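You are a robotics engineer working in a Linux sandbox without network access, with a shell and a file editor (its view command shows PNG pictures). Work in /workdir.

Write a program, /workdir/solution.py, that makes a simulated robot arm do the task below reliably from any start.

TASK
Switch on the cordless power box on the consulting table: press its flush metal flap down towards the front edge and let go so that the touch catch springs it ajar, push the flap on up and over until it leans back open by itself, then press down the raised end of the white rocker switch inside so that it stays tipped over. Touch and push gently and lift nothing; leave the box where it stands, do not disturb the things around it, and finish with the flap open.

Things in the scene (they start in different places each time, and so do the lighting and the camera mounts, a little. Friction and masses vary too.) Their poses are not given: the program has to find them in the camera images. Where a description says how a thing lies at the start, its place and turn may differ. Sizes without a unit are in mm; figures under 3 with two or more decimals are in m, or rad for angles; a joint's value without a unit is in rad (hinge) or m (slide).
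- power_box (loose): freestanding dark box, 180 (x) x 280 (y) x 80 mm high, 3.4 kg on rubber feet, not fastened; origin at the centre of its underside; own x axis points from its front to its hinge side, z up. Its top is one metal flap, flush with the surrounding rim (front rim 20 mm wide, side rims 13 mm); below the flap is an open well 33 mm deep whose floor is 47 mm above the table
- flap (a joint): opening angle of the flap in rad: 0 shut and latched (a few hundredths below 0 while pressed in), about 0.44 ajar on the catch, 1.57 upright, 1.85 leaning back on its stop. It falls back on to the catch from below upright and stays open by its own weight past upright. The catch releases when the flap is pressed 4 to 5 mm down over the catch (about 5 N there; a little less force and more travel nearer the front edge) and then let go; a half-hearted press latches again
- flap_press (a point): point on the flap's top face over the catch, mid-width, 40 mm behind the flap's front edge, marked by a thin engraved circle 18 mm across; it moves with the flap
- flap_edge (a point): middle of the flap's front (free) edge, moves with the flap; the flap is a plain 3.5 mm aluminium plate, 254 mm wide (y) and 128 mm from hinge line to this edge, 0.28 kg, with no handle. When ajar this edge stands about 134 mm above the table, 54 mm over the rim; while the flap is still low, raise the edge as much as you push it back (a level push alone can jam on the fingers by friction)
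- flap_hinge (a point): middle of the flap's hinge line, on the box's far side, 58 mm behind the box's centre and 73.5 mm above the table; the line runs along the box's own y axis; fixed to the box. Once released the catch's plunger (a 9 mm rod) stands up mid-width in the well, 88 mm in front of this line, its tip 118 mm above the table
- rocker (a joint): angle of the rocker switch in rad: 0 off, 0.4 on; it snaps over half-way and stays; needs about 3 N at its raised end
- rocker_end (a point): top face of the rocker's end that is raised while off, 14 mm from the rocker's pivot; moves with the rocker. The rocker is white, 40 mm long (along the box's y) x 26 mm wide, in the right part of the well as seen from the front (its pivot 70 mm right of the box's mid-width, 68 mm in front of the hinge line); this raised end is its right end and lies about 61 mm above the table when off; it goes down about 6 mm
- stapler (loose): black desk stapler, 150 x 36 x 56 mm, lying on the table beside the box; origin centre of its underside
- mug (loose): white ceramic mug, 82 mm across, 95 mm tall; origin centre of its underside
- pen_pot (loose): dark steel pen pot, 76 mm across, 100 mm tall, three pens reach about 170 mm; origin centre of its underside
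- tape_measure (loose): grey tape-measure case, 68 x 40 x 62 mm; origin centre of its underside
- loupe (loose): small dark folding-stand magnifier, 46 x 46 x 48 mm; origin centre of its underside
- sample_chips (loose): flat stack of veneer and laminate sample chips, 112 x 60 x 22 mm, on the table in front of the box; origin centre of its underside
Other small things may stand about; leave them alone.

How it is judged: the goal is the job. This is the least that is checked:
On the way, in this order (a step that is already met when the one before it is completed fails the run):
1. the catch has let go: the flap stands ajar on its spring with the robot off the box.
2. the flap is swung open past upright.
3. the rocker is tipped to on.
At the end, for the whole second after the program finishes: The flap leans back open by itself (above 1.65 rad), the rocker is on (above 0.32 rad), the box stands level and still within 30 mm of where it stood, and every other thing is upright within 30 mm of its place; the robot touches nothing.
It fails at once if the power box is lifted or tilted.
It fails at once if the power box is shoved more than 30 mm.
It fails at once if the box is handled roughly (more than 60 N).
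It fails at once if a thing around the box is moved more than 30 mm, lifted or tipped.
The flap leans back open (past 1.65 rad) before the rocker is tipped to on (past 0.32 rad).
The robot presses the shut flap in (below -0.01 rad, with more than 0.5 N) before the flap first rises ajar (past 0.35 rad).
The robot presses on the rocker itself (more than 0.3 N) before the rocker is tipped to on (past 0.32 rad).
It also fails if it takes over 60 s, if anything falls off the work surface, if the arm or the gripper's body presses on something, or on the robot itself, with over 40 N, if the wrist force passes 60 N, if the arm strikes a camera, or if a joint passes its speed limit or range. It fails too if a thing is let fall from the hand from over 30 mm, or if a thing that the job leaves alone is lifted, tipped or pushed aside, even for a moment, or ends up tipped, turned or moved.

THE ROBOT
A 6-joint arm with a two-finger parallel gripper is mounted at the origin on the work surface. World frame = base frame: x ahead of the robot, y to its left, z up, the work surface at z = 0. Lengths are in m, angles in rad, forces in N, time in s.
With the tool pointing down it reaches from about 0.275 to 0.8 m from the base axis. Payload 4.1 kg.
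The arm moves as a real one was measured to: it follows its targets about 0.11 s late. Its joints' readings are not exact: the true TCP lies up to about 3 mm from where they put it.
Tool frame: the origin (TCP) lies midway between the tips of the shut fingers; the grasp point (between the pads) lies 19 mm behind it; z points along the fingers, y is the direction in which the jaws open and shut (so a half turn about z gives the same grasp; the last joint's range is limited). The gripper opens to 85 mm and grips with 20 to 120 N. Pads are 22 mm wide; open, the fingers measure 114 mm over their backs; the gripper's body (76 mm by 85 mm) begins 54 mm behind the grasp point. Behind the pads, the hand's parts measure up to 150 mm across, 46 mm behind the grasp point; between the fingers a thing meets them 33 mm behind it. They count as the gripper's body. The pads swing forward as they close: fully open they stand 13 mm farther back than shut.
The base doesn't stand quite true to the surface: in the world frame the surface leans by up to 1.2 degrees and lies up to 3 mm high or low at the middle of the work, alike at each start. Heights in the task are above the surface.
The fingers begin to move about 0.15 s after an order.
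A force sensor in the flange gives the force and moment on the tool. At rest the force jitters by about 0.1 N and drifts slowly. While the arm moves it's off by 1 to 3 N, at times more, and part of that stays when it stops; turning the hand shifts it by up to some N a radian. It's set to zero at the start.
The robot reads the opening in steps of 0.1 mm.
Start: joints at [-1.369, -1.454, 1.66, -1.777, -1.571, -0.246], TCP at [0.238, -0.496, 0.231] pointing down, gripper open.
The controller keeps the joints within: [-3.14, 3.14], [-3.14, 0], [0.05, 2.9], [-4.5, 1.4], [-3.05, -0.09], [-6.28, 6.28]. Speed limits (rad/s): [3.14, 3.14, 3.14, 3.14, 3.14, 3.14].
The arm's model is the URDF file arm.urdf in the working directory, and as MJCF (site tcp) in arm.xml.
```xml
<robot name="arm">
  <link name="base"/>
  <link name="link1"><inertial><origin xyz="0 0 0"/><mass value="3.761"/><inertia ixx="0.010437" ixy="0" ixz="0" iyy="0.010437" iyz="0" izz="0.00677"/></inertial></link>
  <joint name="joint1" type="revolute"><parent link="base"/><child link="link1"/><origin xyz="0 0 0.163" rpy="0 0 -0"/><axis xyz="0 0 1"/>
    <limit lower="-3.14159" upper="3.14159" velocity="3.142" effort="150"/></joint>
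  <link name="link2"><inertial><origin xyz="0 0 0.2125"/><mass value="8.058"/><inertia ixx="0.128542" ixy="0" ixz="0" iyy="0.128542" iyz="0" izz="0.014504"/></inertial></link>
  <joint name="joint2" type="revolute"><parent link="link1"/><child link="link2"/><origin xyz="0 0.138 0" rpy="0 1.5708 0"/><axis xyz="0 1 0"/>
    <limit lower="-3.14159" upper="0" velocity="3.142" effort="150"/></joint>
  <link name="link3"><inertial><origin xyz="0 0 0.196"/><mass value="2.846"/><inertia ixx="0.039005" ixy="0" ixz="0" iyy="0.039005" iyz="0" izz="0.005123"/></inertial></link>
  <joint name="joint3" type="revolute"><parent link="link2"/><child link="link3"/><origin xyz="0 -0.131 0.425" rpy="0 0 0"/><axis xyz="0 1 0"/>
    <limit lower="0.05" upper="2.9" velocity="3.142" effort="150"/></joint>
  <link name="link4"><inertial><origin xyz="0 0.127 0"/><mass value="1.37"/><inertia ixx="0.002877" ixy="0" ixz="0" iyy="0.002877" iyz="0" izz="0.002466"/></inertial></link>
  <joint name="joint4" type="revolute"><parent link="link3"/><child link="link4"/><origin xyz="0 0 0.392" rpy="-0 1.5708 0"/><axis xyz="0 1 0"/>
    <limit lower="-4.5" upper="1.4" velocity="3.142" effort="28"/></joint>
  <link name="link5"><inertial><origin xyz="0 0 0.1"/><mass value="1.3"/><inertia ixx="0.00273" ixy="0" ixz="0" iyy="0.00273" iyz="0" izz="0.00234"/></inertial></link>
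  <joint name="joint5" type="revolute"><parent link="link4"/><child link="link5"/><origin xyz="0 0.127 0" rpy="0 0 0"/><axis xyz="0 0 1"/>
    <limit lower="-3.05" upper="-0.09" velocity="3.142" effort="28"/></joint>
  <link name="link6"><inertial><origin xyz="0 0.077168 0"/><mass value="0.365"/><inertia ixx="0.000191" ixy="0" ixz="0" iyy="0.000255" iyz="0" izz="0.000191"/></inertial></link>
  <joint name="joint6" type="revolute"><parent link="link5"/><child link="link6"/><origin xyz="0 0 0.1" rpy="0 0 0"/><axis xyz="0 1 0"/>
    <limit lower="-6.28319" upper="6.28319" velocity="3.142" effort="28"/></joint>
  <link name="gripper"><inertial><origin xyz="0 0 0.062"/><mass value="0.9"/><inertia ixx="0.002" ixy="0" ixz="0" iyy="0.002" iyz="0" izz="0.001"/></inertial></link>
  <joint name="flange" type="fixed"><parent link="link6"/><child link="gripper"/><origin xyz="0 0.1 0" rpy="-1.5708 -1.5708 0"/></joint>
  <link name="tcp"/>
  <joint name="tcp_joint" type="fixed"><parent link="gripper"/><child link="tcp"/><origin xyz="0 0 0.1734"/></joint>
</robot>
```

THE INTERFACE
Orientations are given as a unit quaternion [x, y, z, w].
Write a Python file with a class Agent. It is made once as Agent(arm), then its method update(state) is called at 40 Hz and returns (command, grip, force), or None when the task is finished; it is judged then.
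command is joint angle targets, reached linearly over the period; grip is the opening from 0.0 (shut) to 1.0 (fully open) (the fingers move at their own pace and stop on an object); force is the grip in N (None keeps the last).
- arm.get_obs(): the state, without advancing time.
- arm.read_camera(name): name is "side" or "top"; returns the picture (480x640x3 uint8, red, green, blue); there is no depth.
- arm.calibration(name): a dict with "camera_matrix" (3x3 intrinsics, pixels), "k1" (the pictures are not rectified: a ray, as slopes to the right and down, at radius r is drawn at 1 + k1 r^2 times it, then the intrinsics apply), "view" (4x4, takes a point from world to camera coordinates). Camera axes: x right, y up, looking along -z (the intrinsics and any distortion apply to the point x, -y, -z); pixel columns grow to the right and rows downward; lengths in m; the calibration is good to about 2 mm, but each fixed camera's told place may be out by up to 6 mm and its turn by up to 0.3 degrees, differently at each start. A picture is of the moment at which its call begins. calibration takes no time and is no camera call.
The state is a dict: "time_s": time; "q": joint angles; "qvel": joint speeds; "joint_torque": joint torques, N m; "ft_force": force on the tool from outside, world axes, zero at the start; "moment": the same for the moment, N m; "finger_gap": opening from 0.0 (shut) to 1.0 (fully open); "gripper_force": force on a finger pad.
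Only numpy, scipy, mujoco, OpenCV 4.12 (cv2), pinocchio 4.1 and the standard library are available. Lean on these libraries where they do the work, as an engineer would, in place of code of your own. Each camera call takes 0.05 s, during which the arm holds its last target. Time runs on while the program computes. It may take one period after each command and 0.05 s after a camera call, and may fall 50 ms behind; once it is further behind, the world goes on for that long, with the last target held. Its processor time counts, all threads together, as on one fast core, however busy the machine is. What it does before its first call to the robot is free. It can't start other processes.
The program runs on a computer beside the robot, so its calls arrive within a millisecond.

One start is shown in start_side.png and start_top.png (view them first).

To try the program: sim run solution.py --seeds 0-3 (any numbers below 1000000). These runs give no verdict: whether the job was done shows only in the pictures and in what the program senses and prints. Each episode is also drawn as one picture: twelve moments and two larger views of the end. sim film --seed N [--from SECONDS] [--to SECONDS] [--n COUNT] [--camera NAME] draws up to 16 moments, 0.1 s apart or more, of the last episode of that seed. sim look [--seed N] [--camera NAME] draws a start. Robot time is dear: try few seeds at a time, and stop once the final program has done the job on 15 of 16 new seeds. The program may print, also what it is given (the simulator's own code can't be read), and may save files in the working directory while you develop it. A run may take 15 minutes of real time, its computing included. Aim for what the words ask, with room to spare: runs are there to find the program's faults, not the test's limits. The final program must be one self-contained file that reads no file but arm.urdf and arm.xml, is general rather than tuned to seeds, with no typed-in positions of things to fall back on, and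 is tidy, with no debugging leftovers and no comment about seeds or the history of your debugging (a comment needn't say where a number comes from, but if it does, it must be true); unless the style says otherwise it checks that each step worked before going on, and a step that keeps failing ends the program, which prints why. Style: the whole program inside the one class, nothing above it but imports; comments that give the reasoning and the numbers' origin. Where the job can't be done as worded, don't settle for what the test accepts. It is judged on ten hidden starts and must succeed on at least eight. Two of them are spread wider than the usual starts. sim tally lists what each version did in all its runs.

```bash
cd /workdir; ls -la; cat arm.xml; sim --help
```

View /workdir/start_side.png

View /workdir/start_top.png

```text
total 776
drwxr-xr-x  3 agent agent   4096 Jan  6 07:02 .
drwxr-xr-x 23 root  root    4096 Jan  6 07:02 ..
-rw-r--r--  1 agent agent   2853 Jan  1  1970 arm.urdf
-rw-r--r--  1 agent agent   1908 Jan  1  1970 arm.xml
drwxr-xr-x  2 agent agent   4096 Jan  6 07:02 pics
-rw-r--r--  1 agent agent 384580 Jan  1  1970 start_side.png
-rw-r--r--  1 agent agent 388819 Jan  1  1970 start_top.png
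<mujoco model="arm">
  <compiler angle="radian" eulerseq="XYZ"/>
  <worldbody>
    <body name="link1" pos="0 0 0.163" euler="0 0 -0">
      <joint name="joint1" axis="0 0 1" range="-3.14159 3.14159" armature="2.92"/>
      <inertial pos="0 0 0" mass="3.761" fullinertia="0.010437 0.010437 0.00677 0 0 0"/>
      <body name="link2" pos="0 0.138 0" euler="0 1.5708 0">
        <joint name="joint2" axis="0 1 0" range="-3.14159 0" armature="2.92"/>
        <inertial pos="0 0 0.2125" mass="8.058" fullinertia="0.128542 0.128542 0.014504 0 0 0"/>
        <body name="link3" pos="0 -0.131 0.425" euler="0 0 0">
          <joint name="joint3" axis="0 1 0" range="0.05 2.9" armature="2.59"/>
          <inertial pos="0 0 0.196" mass="2.846" fullinertia="0.039005 0.039005 0.005123 0 0 0"/>
          <body name="link4" pos="0 0 0.392" euler="-0 1.5708 0">
            <joint name="joint4" axis="0 1 0" range="-4.5 1.4" armature="0.302"/>
            <inertial pos="0 0.127 0" mass="1.37" fullinertia="0.002877 0.002877 0.002466 0 0 0"/>
            <body name="link5" pos="0 0.127 0" euler="0 0 0">
              <joint name="joint5" axis="0 0 1" range="-3.05 -0.09" armature="0.297"/>
              <inertial pos="0 0 0.1" mass="1.3" fullinertia="0.00273 0.00273 0.00234 0 0 0"/>
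              <body name="link6" pos="0 0 0.1" euler="0 0 0">
                <joint name="joint6" axis="0 1 0" range="-6.28319 6.28319" armature="0.292"/>
                <inertial pos="0 0.077168 0" mass="0.365" fullinertia="0.000191 0.000255 0.000191 0 0 0"/>
                <body name="gripper" pos="0 0.1 0" euler="-1.5708 -1.5708 0">
                  <inertial pos="0 0 0.062" mass="0.9" diaginertia="0.002 0.002 0.001"/>
                  <site name="tcp" pos="0 0 0.1734"/>
                </body>
              </body>
            </body>
          </body>
        </body>
      </body>
    </body>
  </worldbody>
</mujoco>usage: sim [-h] {run,look,film,tally} ...

positional arguments:
  {run,look,film,tally}

options:
  -h, --help            show this help message and exit
```

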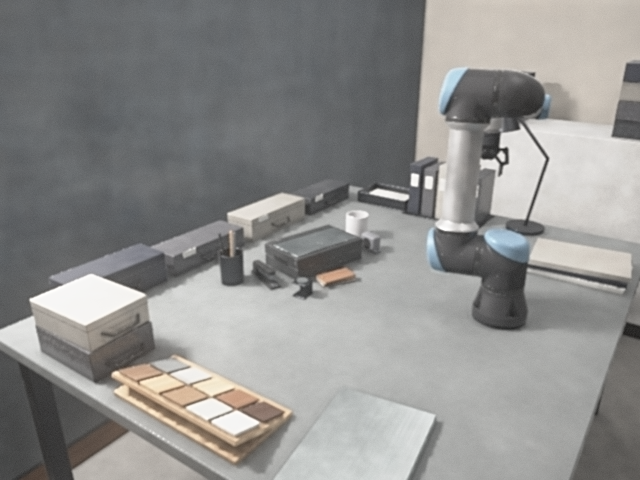

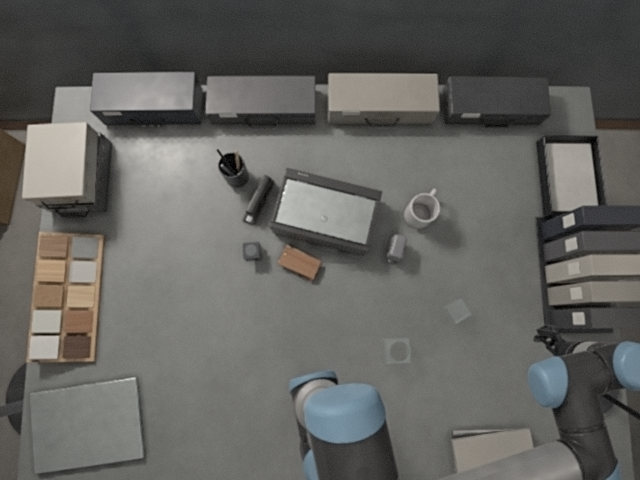

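```bash
cd /workdir; sim run --help; sim look --help; sim film --help; ls pics; nproc; python3 -c "import cv2;print(cv2.__version__)"; python3 -c "import matplotlib"; for s in 1 2 3; do sim look --seed $s; done; ls pics
```

```bash
cd /workdir; python3 -c "
import cv2
a=cv2.imread('start_top.png')[130:300,200:460];b=cv2.imread('start_side.png')[190:320,200:400]
a=cv2.resize(a,None,fx=5,fy=5,interpolation=cv2.INTER_CUBIC);b=cv2.resize(b,None,fx=6.5,fy=6.5,interpolation=cv2.INTER_CUBIC)
cv2.imwrite('z.png',cv2.vconcat([a,b]))"
```

View /workdir/z.png

```text
usage: sim run [-h] [--seeds SEEDS] [--film] program

positional arguments:
  program

options:
  -h, --help     show this help message and exit
  --seeds SEEDS
  --film
usage: sim look [-h] [--seed SEED] [--camera CAMERA]

options:
  -h, --help       show this help message and exit
  --seed SEED
  --camera CAMERA
usage: sim film [-h] [--seed SEED] [--from START] [--to STOP] [--n N]
                [--camera CAMERA]

options:
  -h, --help       show this help message and exit
  --seed SEED
  --from START
  --to STOP
  --n N
  --camera CAMERA
4
4.12.0
picture: /workdir/pics/look_1.png
picture: /workdir/pics/look_2.png
picture: /workdir/pics/look_3.png
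look_1.png
look_2.png
look_3.png
Traceback (most recent call last):
  File "<string>", line 1, in <module>
    import matplotlib
ModuleNotFoundError: No module named 'matplotlib'
```

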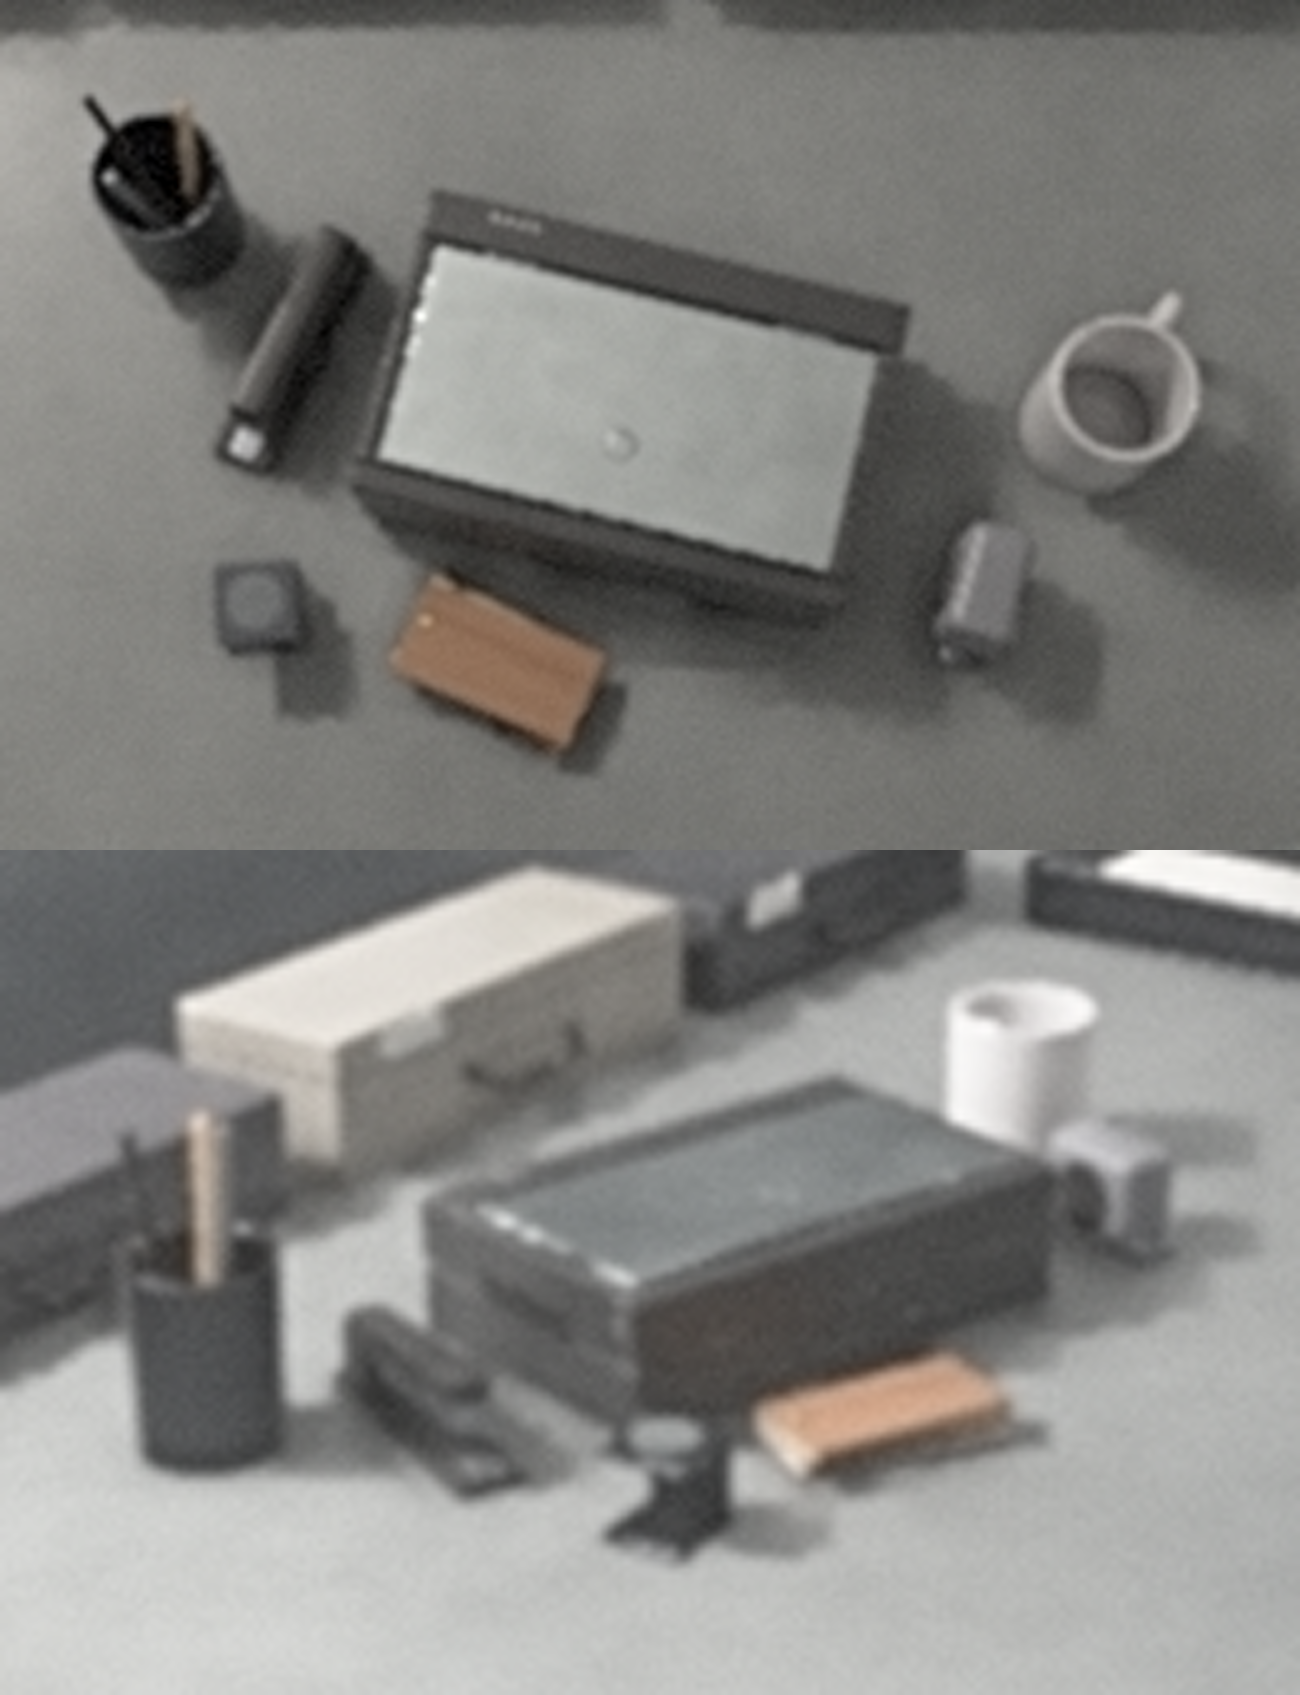

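```bash
cd /workdir; mkdir -p data; cat > grab.py <<'E'
import numpy as np, pickle, glob, time
class Agent:
    def __init__(s, arm): s.arm=arm
    def update(s, st):
        a=s.arm
        d={n:(a.read_camera(n),a.calibration(n)) for n in ('top','side')}
        k=len(glob.glob('data/g_*.pkl'))
        pickle.dump(d,open('data/g_%d.pkl'%time.time_ns(),'wb'))
        print(d['top'][1]['view'][:3,3], st)
        return None
E
time sim run grab.py --seeds 0-11; ls data pics
```

View /workdir/pics/look_1.png

```text
seed 0: ran (1.4 s)
  peaks (forces smoothed over 0.04 s; joint_speed as a share of its limit): {'wrist_N': 0.02, 'joint_speed': 0.0}
  printed:
    [ 0.00910847 -0.53508013 -1.17981236] {'time_s': 0.0, 'q': array([-1.369104, -1.4535  ,  1.660008, -1.777296, -1.5708  , -0.246108]), 'qvel': array([-4.42552331e-05, -6.16792888e-04, -1.65003628e-03,  4.70292568e-04,
           -1.55300829e-03,  2.68935419e-04]), 'joint_torque': array([-4.98215491e-01, -2.71899355e+01, -2.27676501e+01, -2.59642550e+00,
           -2.53053233e-02,  2.03933408e-02]), 'ft_force': array([0., 0., 0.]), 'moment': array([-3.27308889e-05, -4.60534064e-04,  2.78581845e-04]), 'gripper_force': 0.0, 'finger_gap': 1.0004215456674472}
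seed 1: ran (1.4 s)
  peaks (forces smoothed over 0.04 s; joint_speed as a share of its limit): {'wrist_N': 0.02, 'joint_speed': 0.0}
  printed:
    [ 0.03129771 -0.53069368 -1.19949936] {'time_s': 0.0, 'q': array([-1.369104, -1.4535  ,  1.659996, -1.777308, -1.5708  , -0.246096]), 'qvel': array([-0.0005481 , -0.00026162, -0.00154257,  0.00074321, -0.00015096,
            0.00090468]), 'joint_torque': array([ -0.4871608 , -27.25678317, -22.74241945,  -2.58885493,
             0.03102694,   0.04747432]), 'ft_force': array([0., 0., 0.]), 'moment': array([0.00533785, 0.00355836, 0.00201136]), 'gripper_force': 0.0, 'finger_gap': 1.0004215456674472}
seed 2: ran (1.4 s)
  peaks (forces smoothed over 0.04 s; joint_speed as a share of its limit): {'wrist_N': 0.02, 'joint_speed': 0.0}
  printed:
    [-0.00209816 -0.53859041 -1.20529941] {'time_s': 0.0, 'q': array([-1.369092, -1.4535  ,  1.660008, -1.777296, -1.5708  , -0.246096]), 'qvel': array([-0.00063896, -0.00071652, -0.00045706,  0.00103641, -0.000504  ,
           -0.00026681]), 'joint_torque': array([-4.98032358e-01, -2.73017189e+01, -2.27696423e+01, -2.59744176e+00,
           -2.06796885e-02, -3.67187227e-02]), 'ft_force': array([0., 0., 0.]), 'moment': array([-8.19420794e-05,  7.75473229e-04,  5.84779284e-04]), 'gripper_force': 0.0, 'finger_gap': 1.0004215456674472}
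seed 3: ran (1.4 s)
  peaks (forces smoothed over 0.04 s; joint_speed as a share of its limit): {'wrist_N': 0.02, 'joint_speed': 0.0}
  printed:
    [ 0.01970516 -0.51681241 -1.21856504] {'time_s': 0.0, 'q': array([-1.369104, -1.4535  ,  1.659996, -1.777296, -1.5708  , -0.246096]), 'qvel': array([-7.58952642e-04, -2.60131592e-05, -8.40655618e-04,  1.18145021e-03,
           -1.08942041e-03, -9.57095588e-05]), 'joint_torque': array([-5.40698983e-01, -2.73772155e+01, -2.27811269e+01, -2.54024981e+00,
            3.37613402e-03, -7.30826134e-03]), 'ft_force': array([0., 0., 0.]), 'moment': array([-0.00420219,  0.00065818,  0.00320344]), 'gripper_force': 0.0, 'finger_gap': 1.0004215456674472}
seed 4: ran (1.4 s)
  peaks (forces smoothed over 0.04 s; joint_speed as a share of its limit): {'wrist_N': 0.02, 'joint_speed': 0.0}
  printed:
    [ 0.01887773 -0.53458237 -1.20176707] {'time_s': 0.0, 'q': array([-1.369104, -1.4535  ,  1.659996, -1.777296, -1.5708  , -0.246096]), 'qvel': array([-0.00048823, -0.00021752, -0.00112763,  0.00044831, -0.00128177,
            0.00044225]), 'joint_torque': array([ -0.50692268, -27.34127211, -22.78135522,  -2.57722594,
            -0.06626967,  -0.0278939 ]), 'ft_force': array([0., 0., 0.]), 'moment': array([ 0.00074544, -0.00139421,  0.00652424]), 'gripper_force': 0.0, 'finger_gap': 1.0004215456674472}
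seed 5: ran (1.4 s)
  peaks (forces smoothed over 0.04 s; joint_speed as a share of its limit): {'wrist_N': 0.02, 'joint_speed': 0.0}
  printed:
    [ 0.01633696 -0.52506475 -1.19551227] {'time_s': 0.0, 'q': array([-1.369104, -1.4535  ,  1.659996, -1.777308, -1.5708  , -0.246108]), 'qvel': array([-0.00021062,  0.0003789 , -0.00127561,  0.00012323, -0.00072093,
            0.00025748]), 'joint_torque': array([-5.01880253e-01, -2.74347036e+01, -2.28324152e+01, -2.55372989e+00,
           -7.99518196e-02,  2.37355210e-02]), 'ft_force': array([0., 0., 0.]), 'moment': array([-0.00627887, -0.00220835, -0.00053567]), 'gripper_force': 0.0, 'finger_gap': 1.0004215456674472}
seed 6: ran (1.4 s)
  peaks (forces smoothed over 0.04 s; joint_speed as a share of its limit): {'wrist_N': 0.02, 'joint_speed': 0.0}
  printed:
    [-0.0035817  -0.53885269 -1.19887957] {'time_s': 0.0, 'q': array([-1.369104, -1.4535  ,  1.659996, -1.777296, -1.5708  , -0.246096]), 'qvel': array([-0.00080248,  0.00023813, -0.00086672,  0.00039078, -0.00117891,
            0.00049661]), 'joint_torque': array([-5.22774523e-01, -2.73466526e+01, -2.27730152e+01, -2.52945344e+00,
            2.81078351e-02,  2.27974134e-02]), 'ft_force': array([0., 0., 0.]), 'moment': array([ 0.00077661, -0.00420192,  0.00289738]), 'gripper_force': 0.0, 'finger_gap': 1.0004215456674472}
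seed 7: ran (1.4 s)
  peaks (forces smoothed over 0.04 s; joint_speed as a share of its limit): {'wrist_N': 0.02, 'joint_speed': 0.0}
  printed:
    [ 0.01470007 -0.53074828 -1.18183778] {'time_s': 0.0, 'q': array([-1.369104, -1.4535  ,  1.659996, -1.777308, -1.5708  , -0.246108]), 'qvel': array([-0.00069914, -0.00036253, -0.00088189,  0.00083915, -0.00034133,
           -0.00015223]), 'joint_torque': array([ -0.50824637, -27.28917734, -22.81433419,  -2.48083726,
            -0.05974082,  -0.07089186]), 'ft_force': array([0., 0., 0.]), 'moment': array([ 0.00495164, -0.00172593, -0.00457187]), 'gripper_force': 0.0, 'finger_gap': 1.0004215456674472}
seed 8: ran (1.4 s)
  peaks (forces smoothed over 0.04 s; joint_speed as a share of its limit): {'wrist_N': 0.02, 'joint_speed': 0.0}
  printed:
    [-0.01519318 -0.53361683 -1.20256958] {'time_s': 0.0, 'q': array([-1.369104, -1.4535  ,  1.659996, -1.777296, -1.5708  , -0.246096]), 'qvel': array([-0.00066043, -0.000154  , -0.00088582,  0.00078344, -0.00093084,
            0.00044668]), 'joint_torque': array([-5.15908528e-01, -2.73876485e+01, -2.28567590e+01, -2.48238570e+00,
           -7.25834649e-02, -1.79159537e-02]), 'ft_force': array([0., 0., 0.]), 'moment': array([-0.00470714,  0.00164854,  0.00099959]), 'gripper_force': 0.0, 'finger_gap': 1.0004215456674472}
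seed 9: ran (1.4 s)
  peaks (forces smoothed over 0.04 s; joint_speed as a share of its limit): {'wrist_N': 0.02, 'joint_speed': 0.0}
  printed:
    [ 0.02713258 -0.5422506  -1.202021  ] {'time_s': 0.0, 'q': array([-1.369092, -1.4535  ,  1.660008, -1.777296, -1.5708  , -0.246096]), 'qvel': array([-9.29046746e-04, -6.20639067e-04, -1.13500063e-03,  7.27740879e-04,
           -8.20927716e-04, -7.93697767e-05]), 'joint_torque': array([ -0.54051581, -27.31342781, -22.76774431,  -2.62299722,
            -0.07076915,   0.06683966]), 'ft_force': array([0., 0., 0.]), 'moment': array([ 0.00101798, -0.00252259, -0.0023869 ]), 'gripper_force': 0.0, 'finger_gap': 1.0004215456674472}
seed 10: ran (1.4 s)
  peaks (forces smoothed over 0.04 s; joint_speed as a share of its limit): {'wrist_N': 0.02, 'joint_speed': 0.0}
  printed:
    [-0.01075511 -0.51369167 -1.22743563] {'time_s': 0.0, 'q': array([-1.369104, -1.4535  ,  1.659996, -1.777296, -1.5708  , -0.246108]), 'qvel': array([-0.0001722 , -0.00017434, -0.00046818,  0.00052801, -0.00076351,
            0.00030399]), 'joint_torque': array([-5.39014364e-01, -2.73622375e+01, -2.28193517e+01, -2.53156087e+00,
            4.48349144e-02,  2.05964918e-03]), 'ft_force': array([0., 0., 0.]), 'moment': array([-0.00442027,  0.00284598,  0.00242819]), 'gripper_force': 0.0, 'finger_gap': 1.0004215456674472}
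seed 11: ran (1.4 s)
  peaks (forces smoothed over 0.04 s; joint_speed as a share of its limit): {'wrist_N': 0.02, 'joint_speed': 0.0}
  printed:
    [ 0.03124559 -0.52933985 -1.21294616] {'time_s': 0.0, 'q': array([-1.369092, -1.4535  ,  1.659996, -1.777308, -1.5708  , -0.246096]), 'qvel': array([-0.0001081 , -0.00058343, -0.00157092,  0.00015863, -0.00105373,
            0.00010379]), 'joint_torque': array([-5.43845007e-01, -2.73649030e+01, -2.28502880e+01, -2.48761031e+00,
           -3.58159000e-04, -1.07782967e-01]), 'ft_force': array([0., 0., 0.]), 'moment': array([ 0.00289242, -0.00534589, -0.00477437]), 'gripper_force': 0.0, 'finger_gap': 1.0004215456674472}
12 run
data:
g_1799219018812061183.pkl
g_1799219018922867753.pkl
g_1799219019151573818.pkl
g_1799219019897104904.pkl
g_1799219024562314946.pkl
g_1799219024605550224.pkl
g_1799219025205972953.pkl
g_1799219025900611273.pkl
g_1799219029674652945.pkl
g_1799219030960991838.pkl
g_1799219031108148726.pkl
g_1799219031381593718.pkl

pics:
look_1.png
look_2.png
look_3.png

real	0m17.994s
user	0m0.028s
sys	0m0.000s
```

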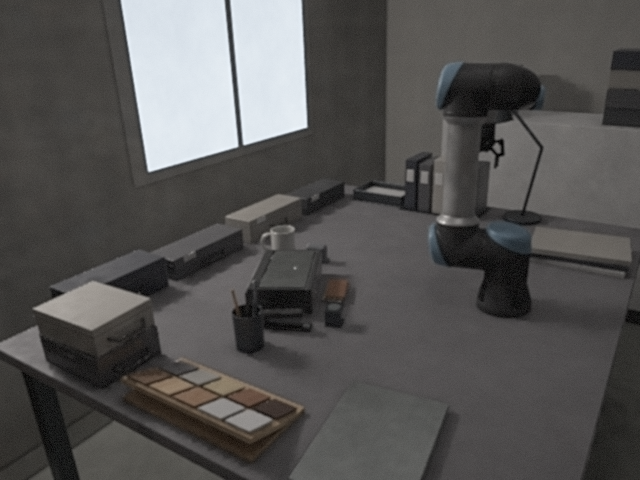

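```bash
cd /workdir; cat > tile.py <<'E'
import pickle,glob,cv2,numpy as np
fs=sorted(glob.glob('data/g_*.pkl'))
D=[pickle.load(open(f,'rb')) for f in fs]
np.set_printoptions(precision=4,suppress=True)
for n in('top','side'):
    print(D[0][n][1], np.linalg.inv(D[0][n][1]['view'])[:3,3])
T=[cv2.resize(d['top'][0][90:330,160:480,::-1],None,fx=1.5,fy=1.5,interpolation=cv2.INTER_CUBIC) for d in D]
cv2.imwrite('z.png',cv2.vconcat([cv2.hconcat(T[i:i+4]) for i in range(0,12,4)]))
T=[cv2.resize(d['side'][0][180:360,180:420,::-1],None,fx=2,fy=2,interpolation=cv2.INTER_CUBIC) for d in D]
cv2.imwrite('z2.png',cv2.vconcat([cv2.hconcat(T[i:i+4]) for i in range(0,12,4)]))
E
python3 tile.py
```

View /workdir/z.png

View /workdir/z2.png

```text
{'camera_matrix': array([[450.0579,   0.    , 318.0568],
       [  0.    , 450.0579, 242.0983],
       [  0.    ,   0.    ,   1.    ]]), 'k1': -0.03956538450920455, 'view': array([[-0.0197, -0.9996, -0.022 ,  0.0313],
       [ 0.9804, -0.0237,  0.1956, -0.5307],
       [-0.1961, -0.0177,  0.9804, -1.1995],
       [ 0.    ,  0.    ,  0.    ,  1.    ]])} [ 0.2857 -0.0025  1.2805]
{'camera_matrix': array([[540.6506,   0.    , 338.1062],
       [  0.    , 540.6506, 247.2628],
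       [  0.    ,   0.    ,   1.    ]]), 'k1': -0.006076638886688782, 'view': array([[-0.8491, -0.527 , -0.0359,  0.4588],
       [ 0.179 , -0.3509,  0.9191, -0.1578],
       [-0.497 ,  0.774 ,  0.3923, -1.5137],
       [ 0.    ,  0.    ,  0.    ,  1.    ]])} [-0.3345  1.358   0.7552]
```

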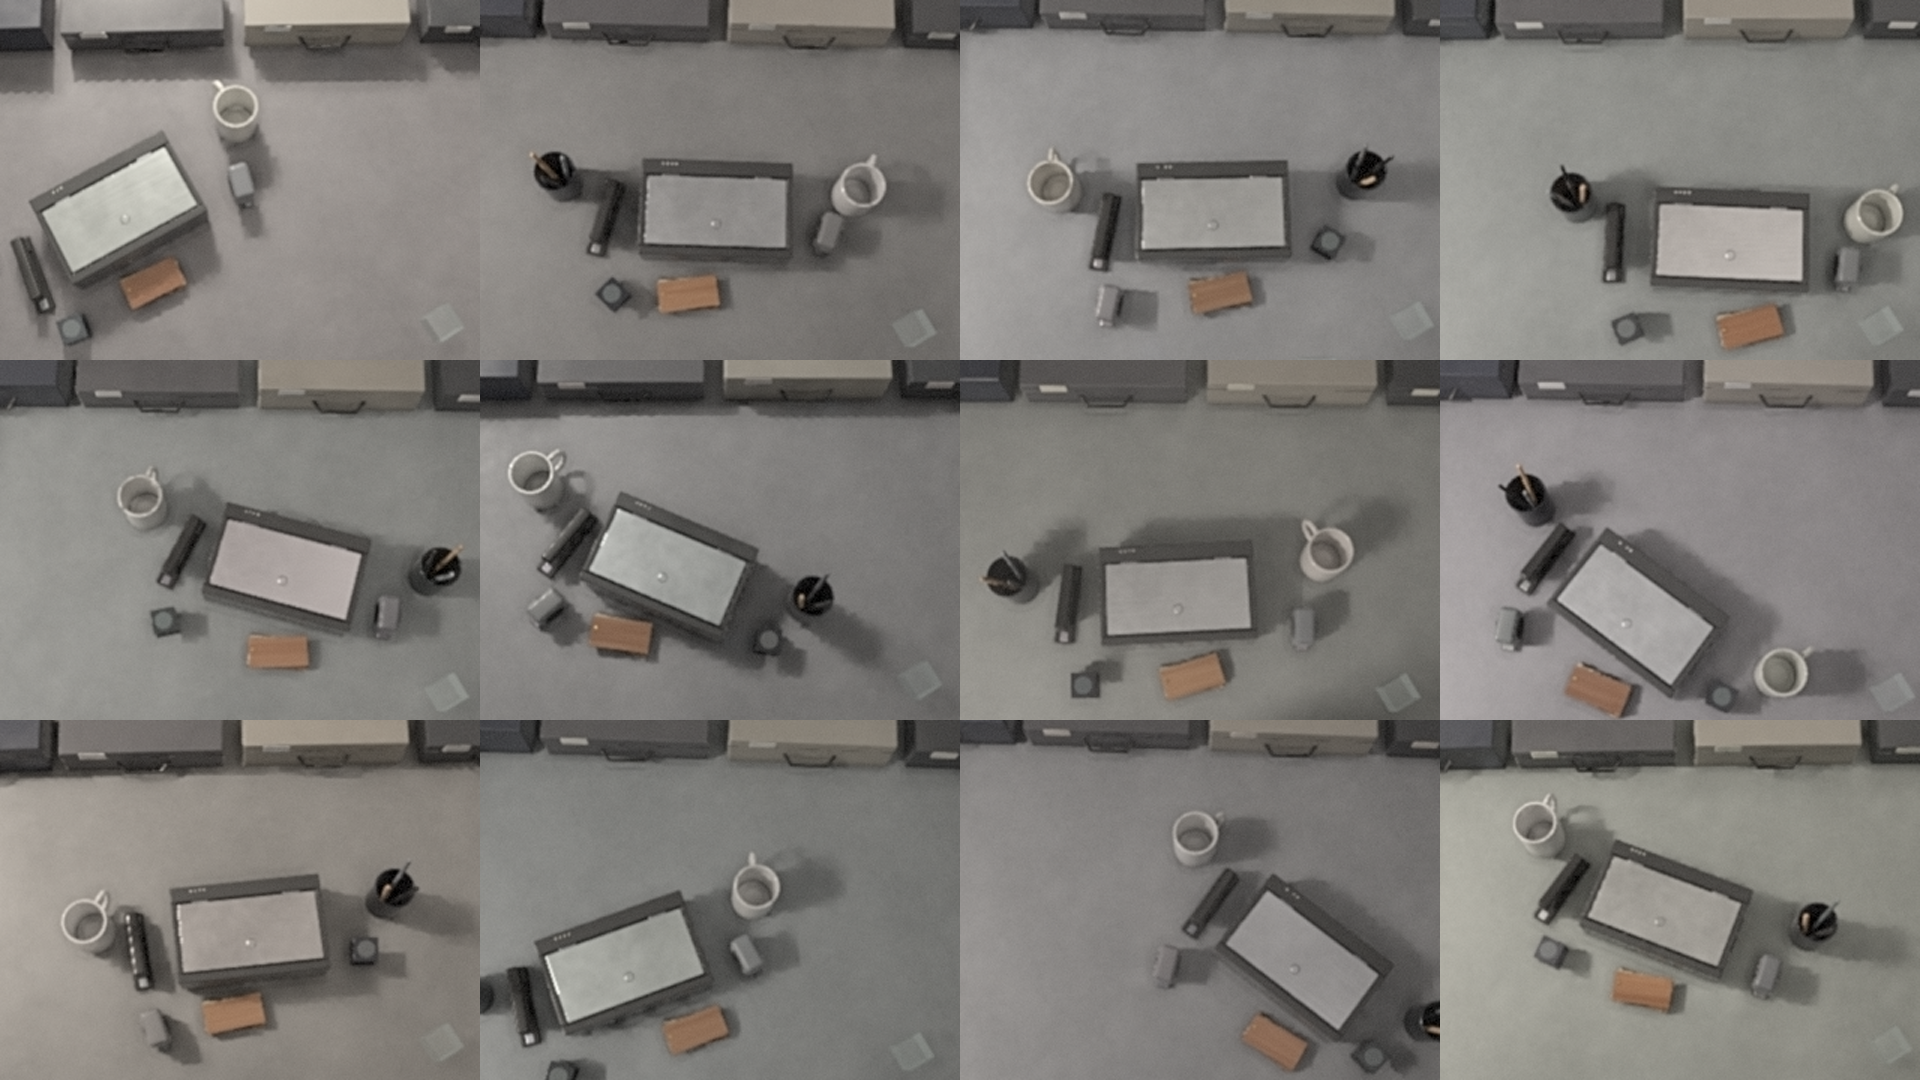

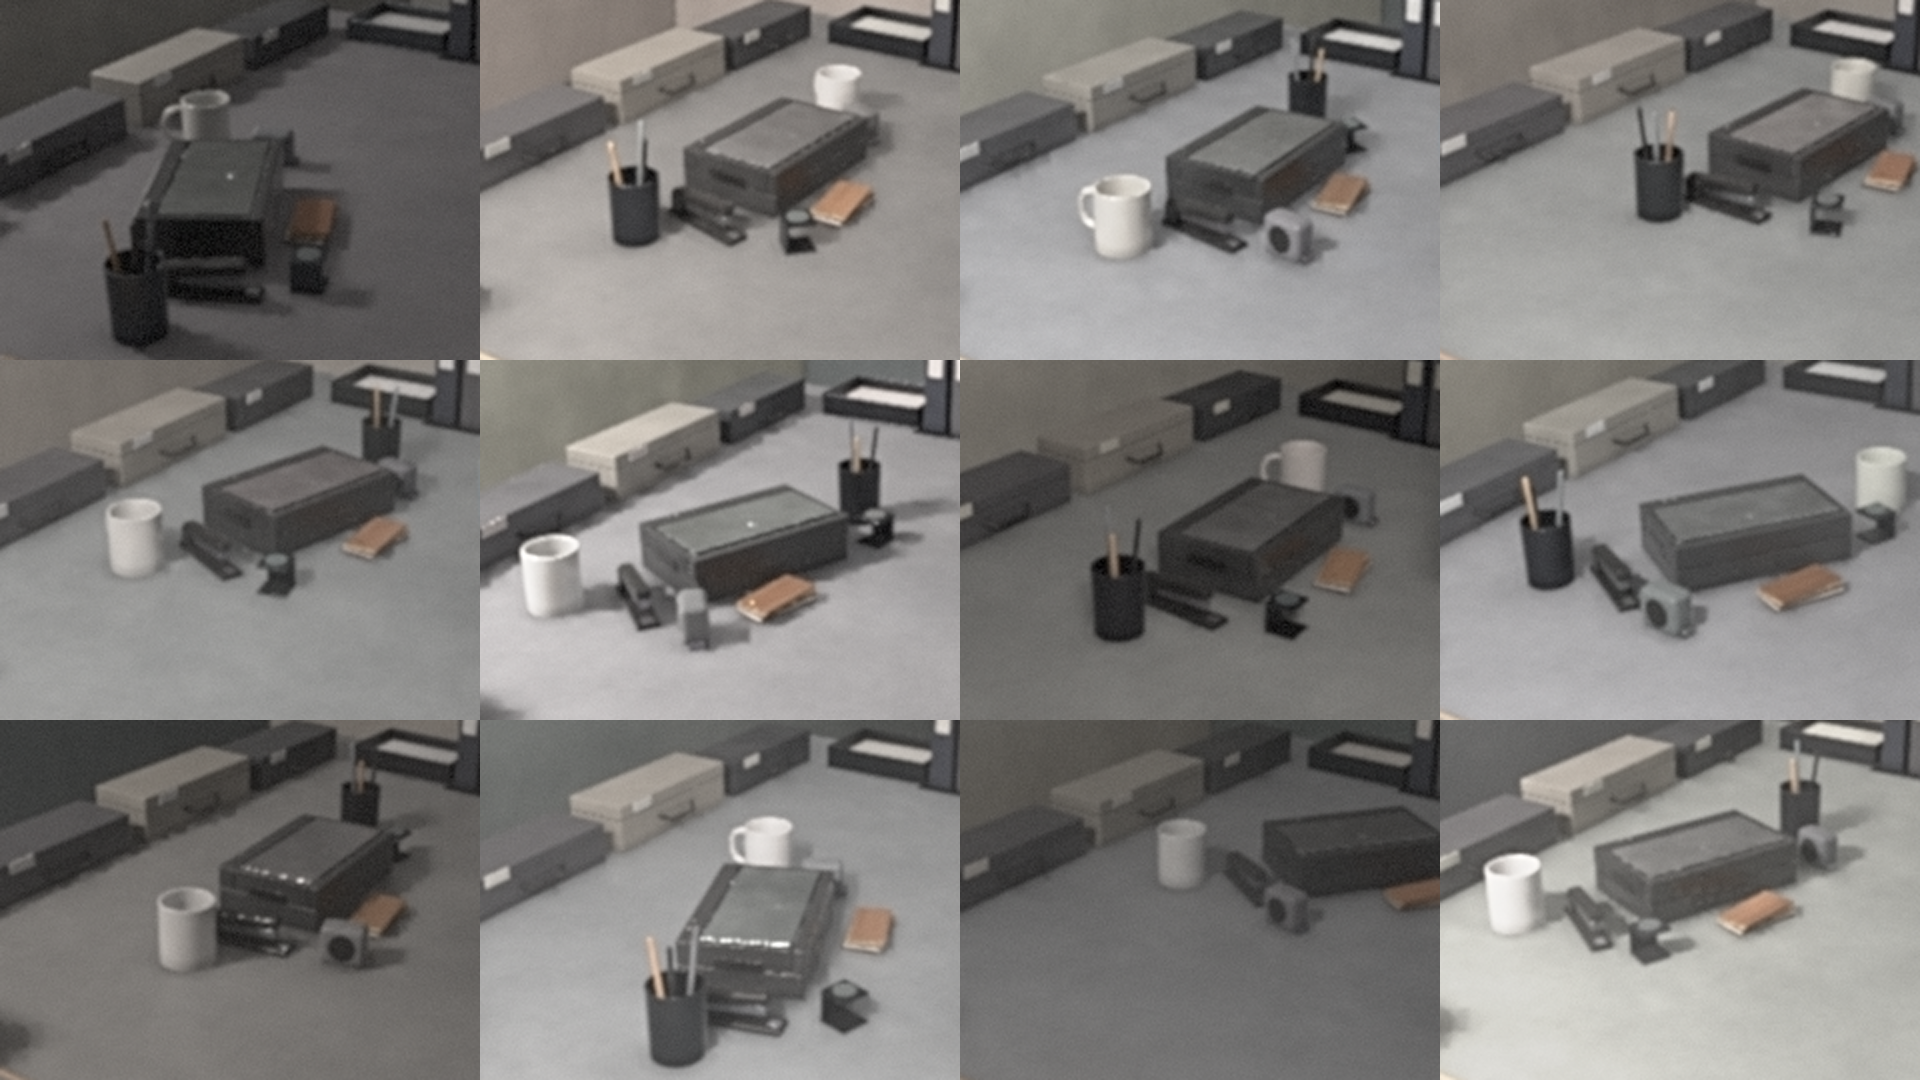

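```bash
cd /workdir; cat > per.py <<'E'
import pickle,glob,cv2,numpy as np,time
from scipy.ndimage import map_coordinates
from scipy.optimize import least_squares
np.set_printoptions(precision=4,suppress=True,linewidth=160)
def proj(cal,P):
    c=P@cal['view'][:3,:3].T+cal['view'][:3,3]
    s=np.stack([c[...,0],-c[...,1]],-1)/-c[...,2:]
    s=s*(1+cal['k1']*(s**2).sum(-1,keepdims=True))
    K=cal['camera_matrix']
    return s@K[:2,:2].T+K[:2,2]
def samp(g,cal,P):
    u=proj(cal,P); return map_coordinates(g,[u[...,1],u[...,0]],order=1,mode='nearest')
def find(img,cal):
    g=cv2.cvtColor(img,cv2.COLOR_RGB2GRAY).astype(np.float32)
    st=.002
    X,Y=np.meshgrid(np.arange(.2,1.,st),np.arange(-.55,.55,st))
    m=cv2.GaussianBlur(samp(g,cal,np.stack([X,Y,X*0+.08],-1)),(0,0),1)
    out=[]
    for lv in np.geomspace(20,230,24):
        cs,_=cv2.findContours((m>lv).astype(np.uint8),cv2.RETR_LIST,cv2.CHAIN_APPROX_SIMPLE)
        for c in cs:
            A=cv2.contourArea(c)*st*st
            if not .024<A<.04: continue
            (cx,cy),(w,h),a=cv2.minAreaRect(c)
            if w>h: w,h,a=h,w,a+90
            e=abs(w*st-.128)/.128+abs(h*st-.254)/.254+1-A/(w*h*st*st)
            out.append((e,.2+cx*st,-.55+cy*st,(a+90)%180-90,w*st,h*st,lv))
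    out.sort()
    return np.array(out),g
if __name__=='__main__':
  T=[]
  for f in sorted(glob.glob('data/g_*.pkl')):
    img,cal=pickle.load(open(f,'rb'))['top']
    t=time.time();o,g=find(img,cal);print(time.time()-t,len(o),o[0], [r[:3] for r in o if np.hypot(*(r[1:3]-o[0,1:3]))>.02][:1])
    a=np.radians(o[0,3]);R=np.array([[np.cos(a),-np.sin(a)],[np.sin(a),np.cos(a)]])
    V,U=np.meshgrid(np.arange(.18,-.18,-.00075),np.arange(.13,-.13,-.00075))
    P=np.stack([U,V],-1)@R.T+o[0,1:3]
    T.append(samp(g,cal,np.dstack([P,U*0+.08])))
  cv2.imwrite('z.png',cv2.vconcat([cv2.hconcat(T[i:i+4]) for i in range(0,12,4)]))
E
python3 per.py
```

View /workdir/z.png

```text
0.08804178237915039 10 [  0.0663   0.5714   0.2366  27.9795   0.1289   0.2533 167.2538] [array([0.674 , 0.8787, 0.1859])]
0.041655540466308594 5 [  0.0562   0.567    0.0107  -0.7639   0.128    0.2574 109.3722] []
0.05725407600402832 5 [  0.0774   0.5411   0.0051   2.6026   0.1272   0.259  121.6253] []
0.03737831115722656 7 [  0.0498   0.5049  -0.089   -3.0775   0.1286   0.2565 121.6253] []
0.036290645599365234 9 [  0.0504   0.5679  -0.0645 -15.124    0.127    0.2552 121.6253] [array([0.6769, 0.953 , 0.186 ])]
0.03873324394226074 8 [  0.074    0.5643   0.0994 -23.9625   0.1273   0.2583 121.6253] [array([1.3959, 0.713 , 0.422 ])]
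0.03422951698303223 8 [  0.0491   0.5202   0.0385   3.5763   0.1275   0.2543 121.6253] [array([ 0.5717,  0.946 , -0.171 ])]
0.03669023513793945 6 [  0.0542   0.4802   0.1032 -34.796    0.1287   0.2544 135.2513] []
0.07059979438781738 5 [  0.0719   0.5715  -0.0098   4.6355   0.1281   0.2584 121.6253] []
0.06939578056335449 7 [  0.0717   0.4957   0.1666  22.0231   0.1271   0.2572 135.2513] [array([2.5575, 0.467 , 0.2164])]
0.06181144714355469 8 [  0.0508   0.4939  -0.189  -36.5853   0.1287   0.2554  98.3534] [array([0.9874, 0.394 , 0.479 ])]
0.06161856651306152 9 [  0.0646   0.5989   0.0497 -21.8014   0.1289   0.2555 121.6253] [array([ 0.7154,  0.943 , -0.171 ])]
[ WARN:0@1.471] global loadsave.cpp:1063 imwrite_ Unsupported depth image for selected encoder is fallbacked to CV_8U.
```

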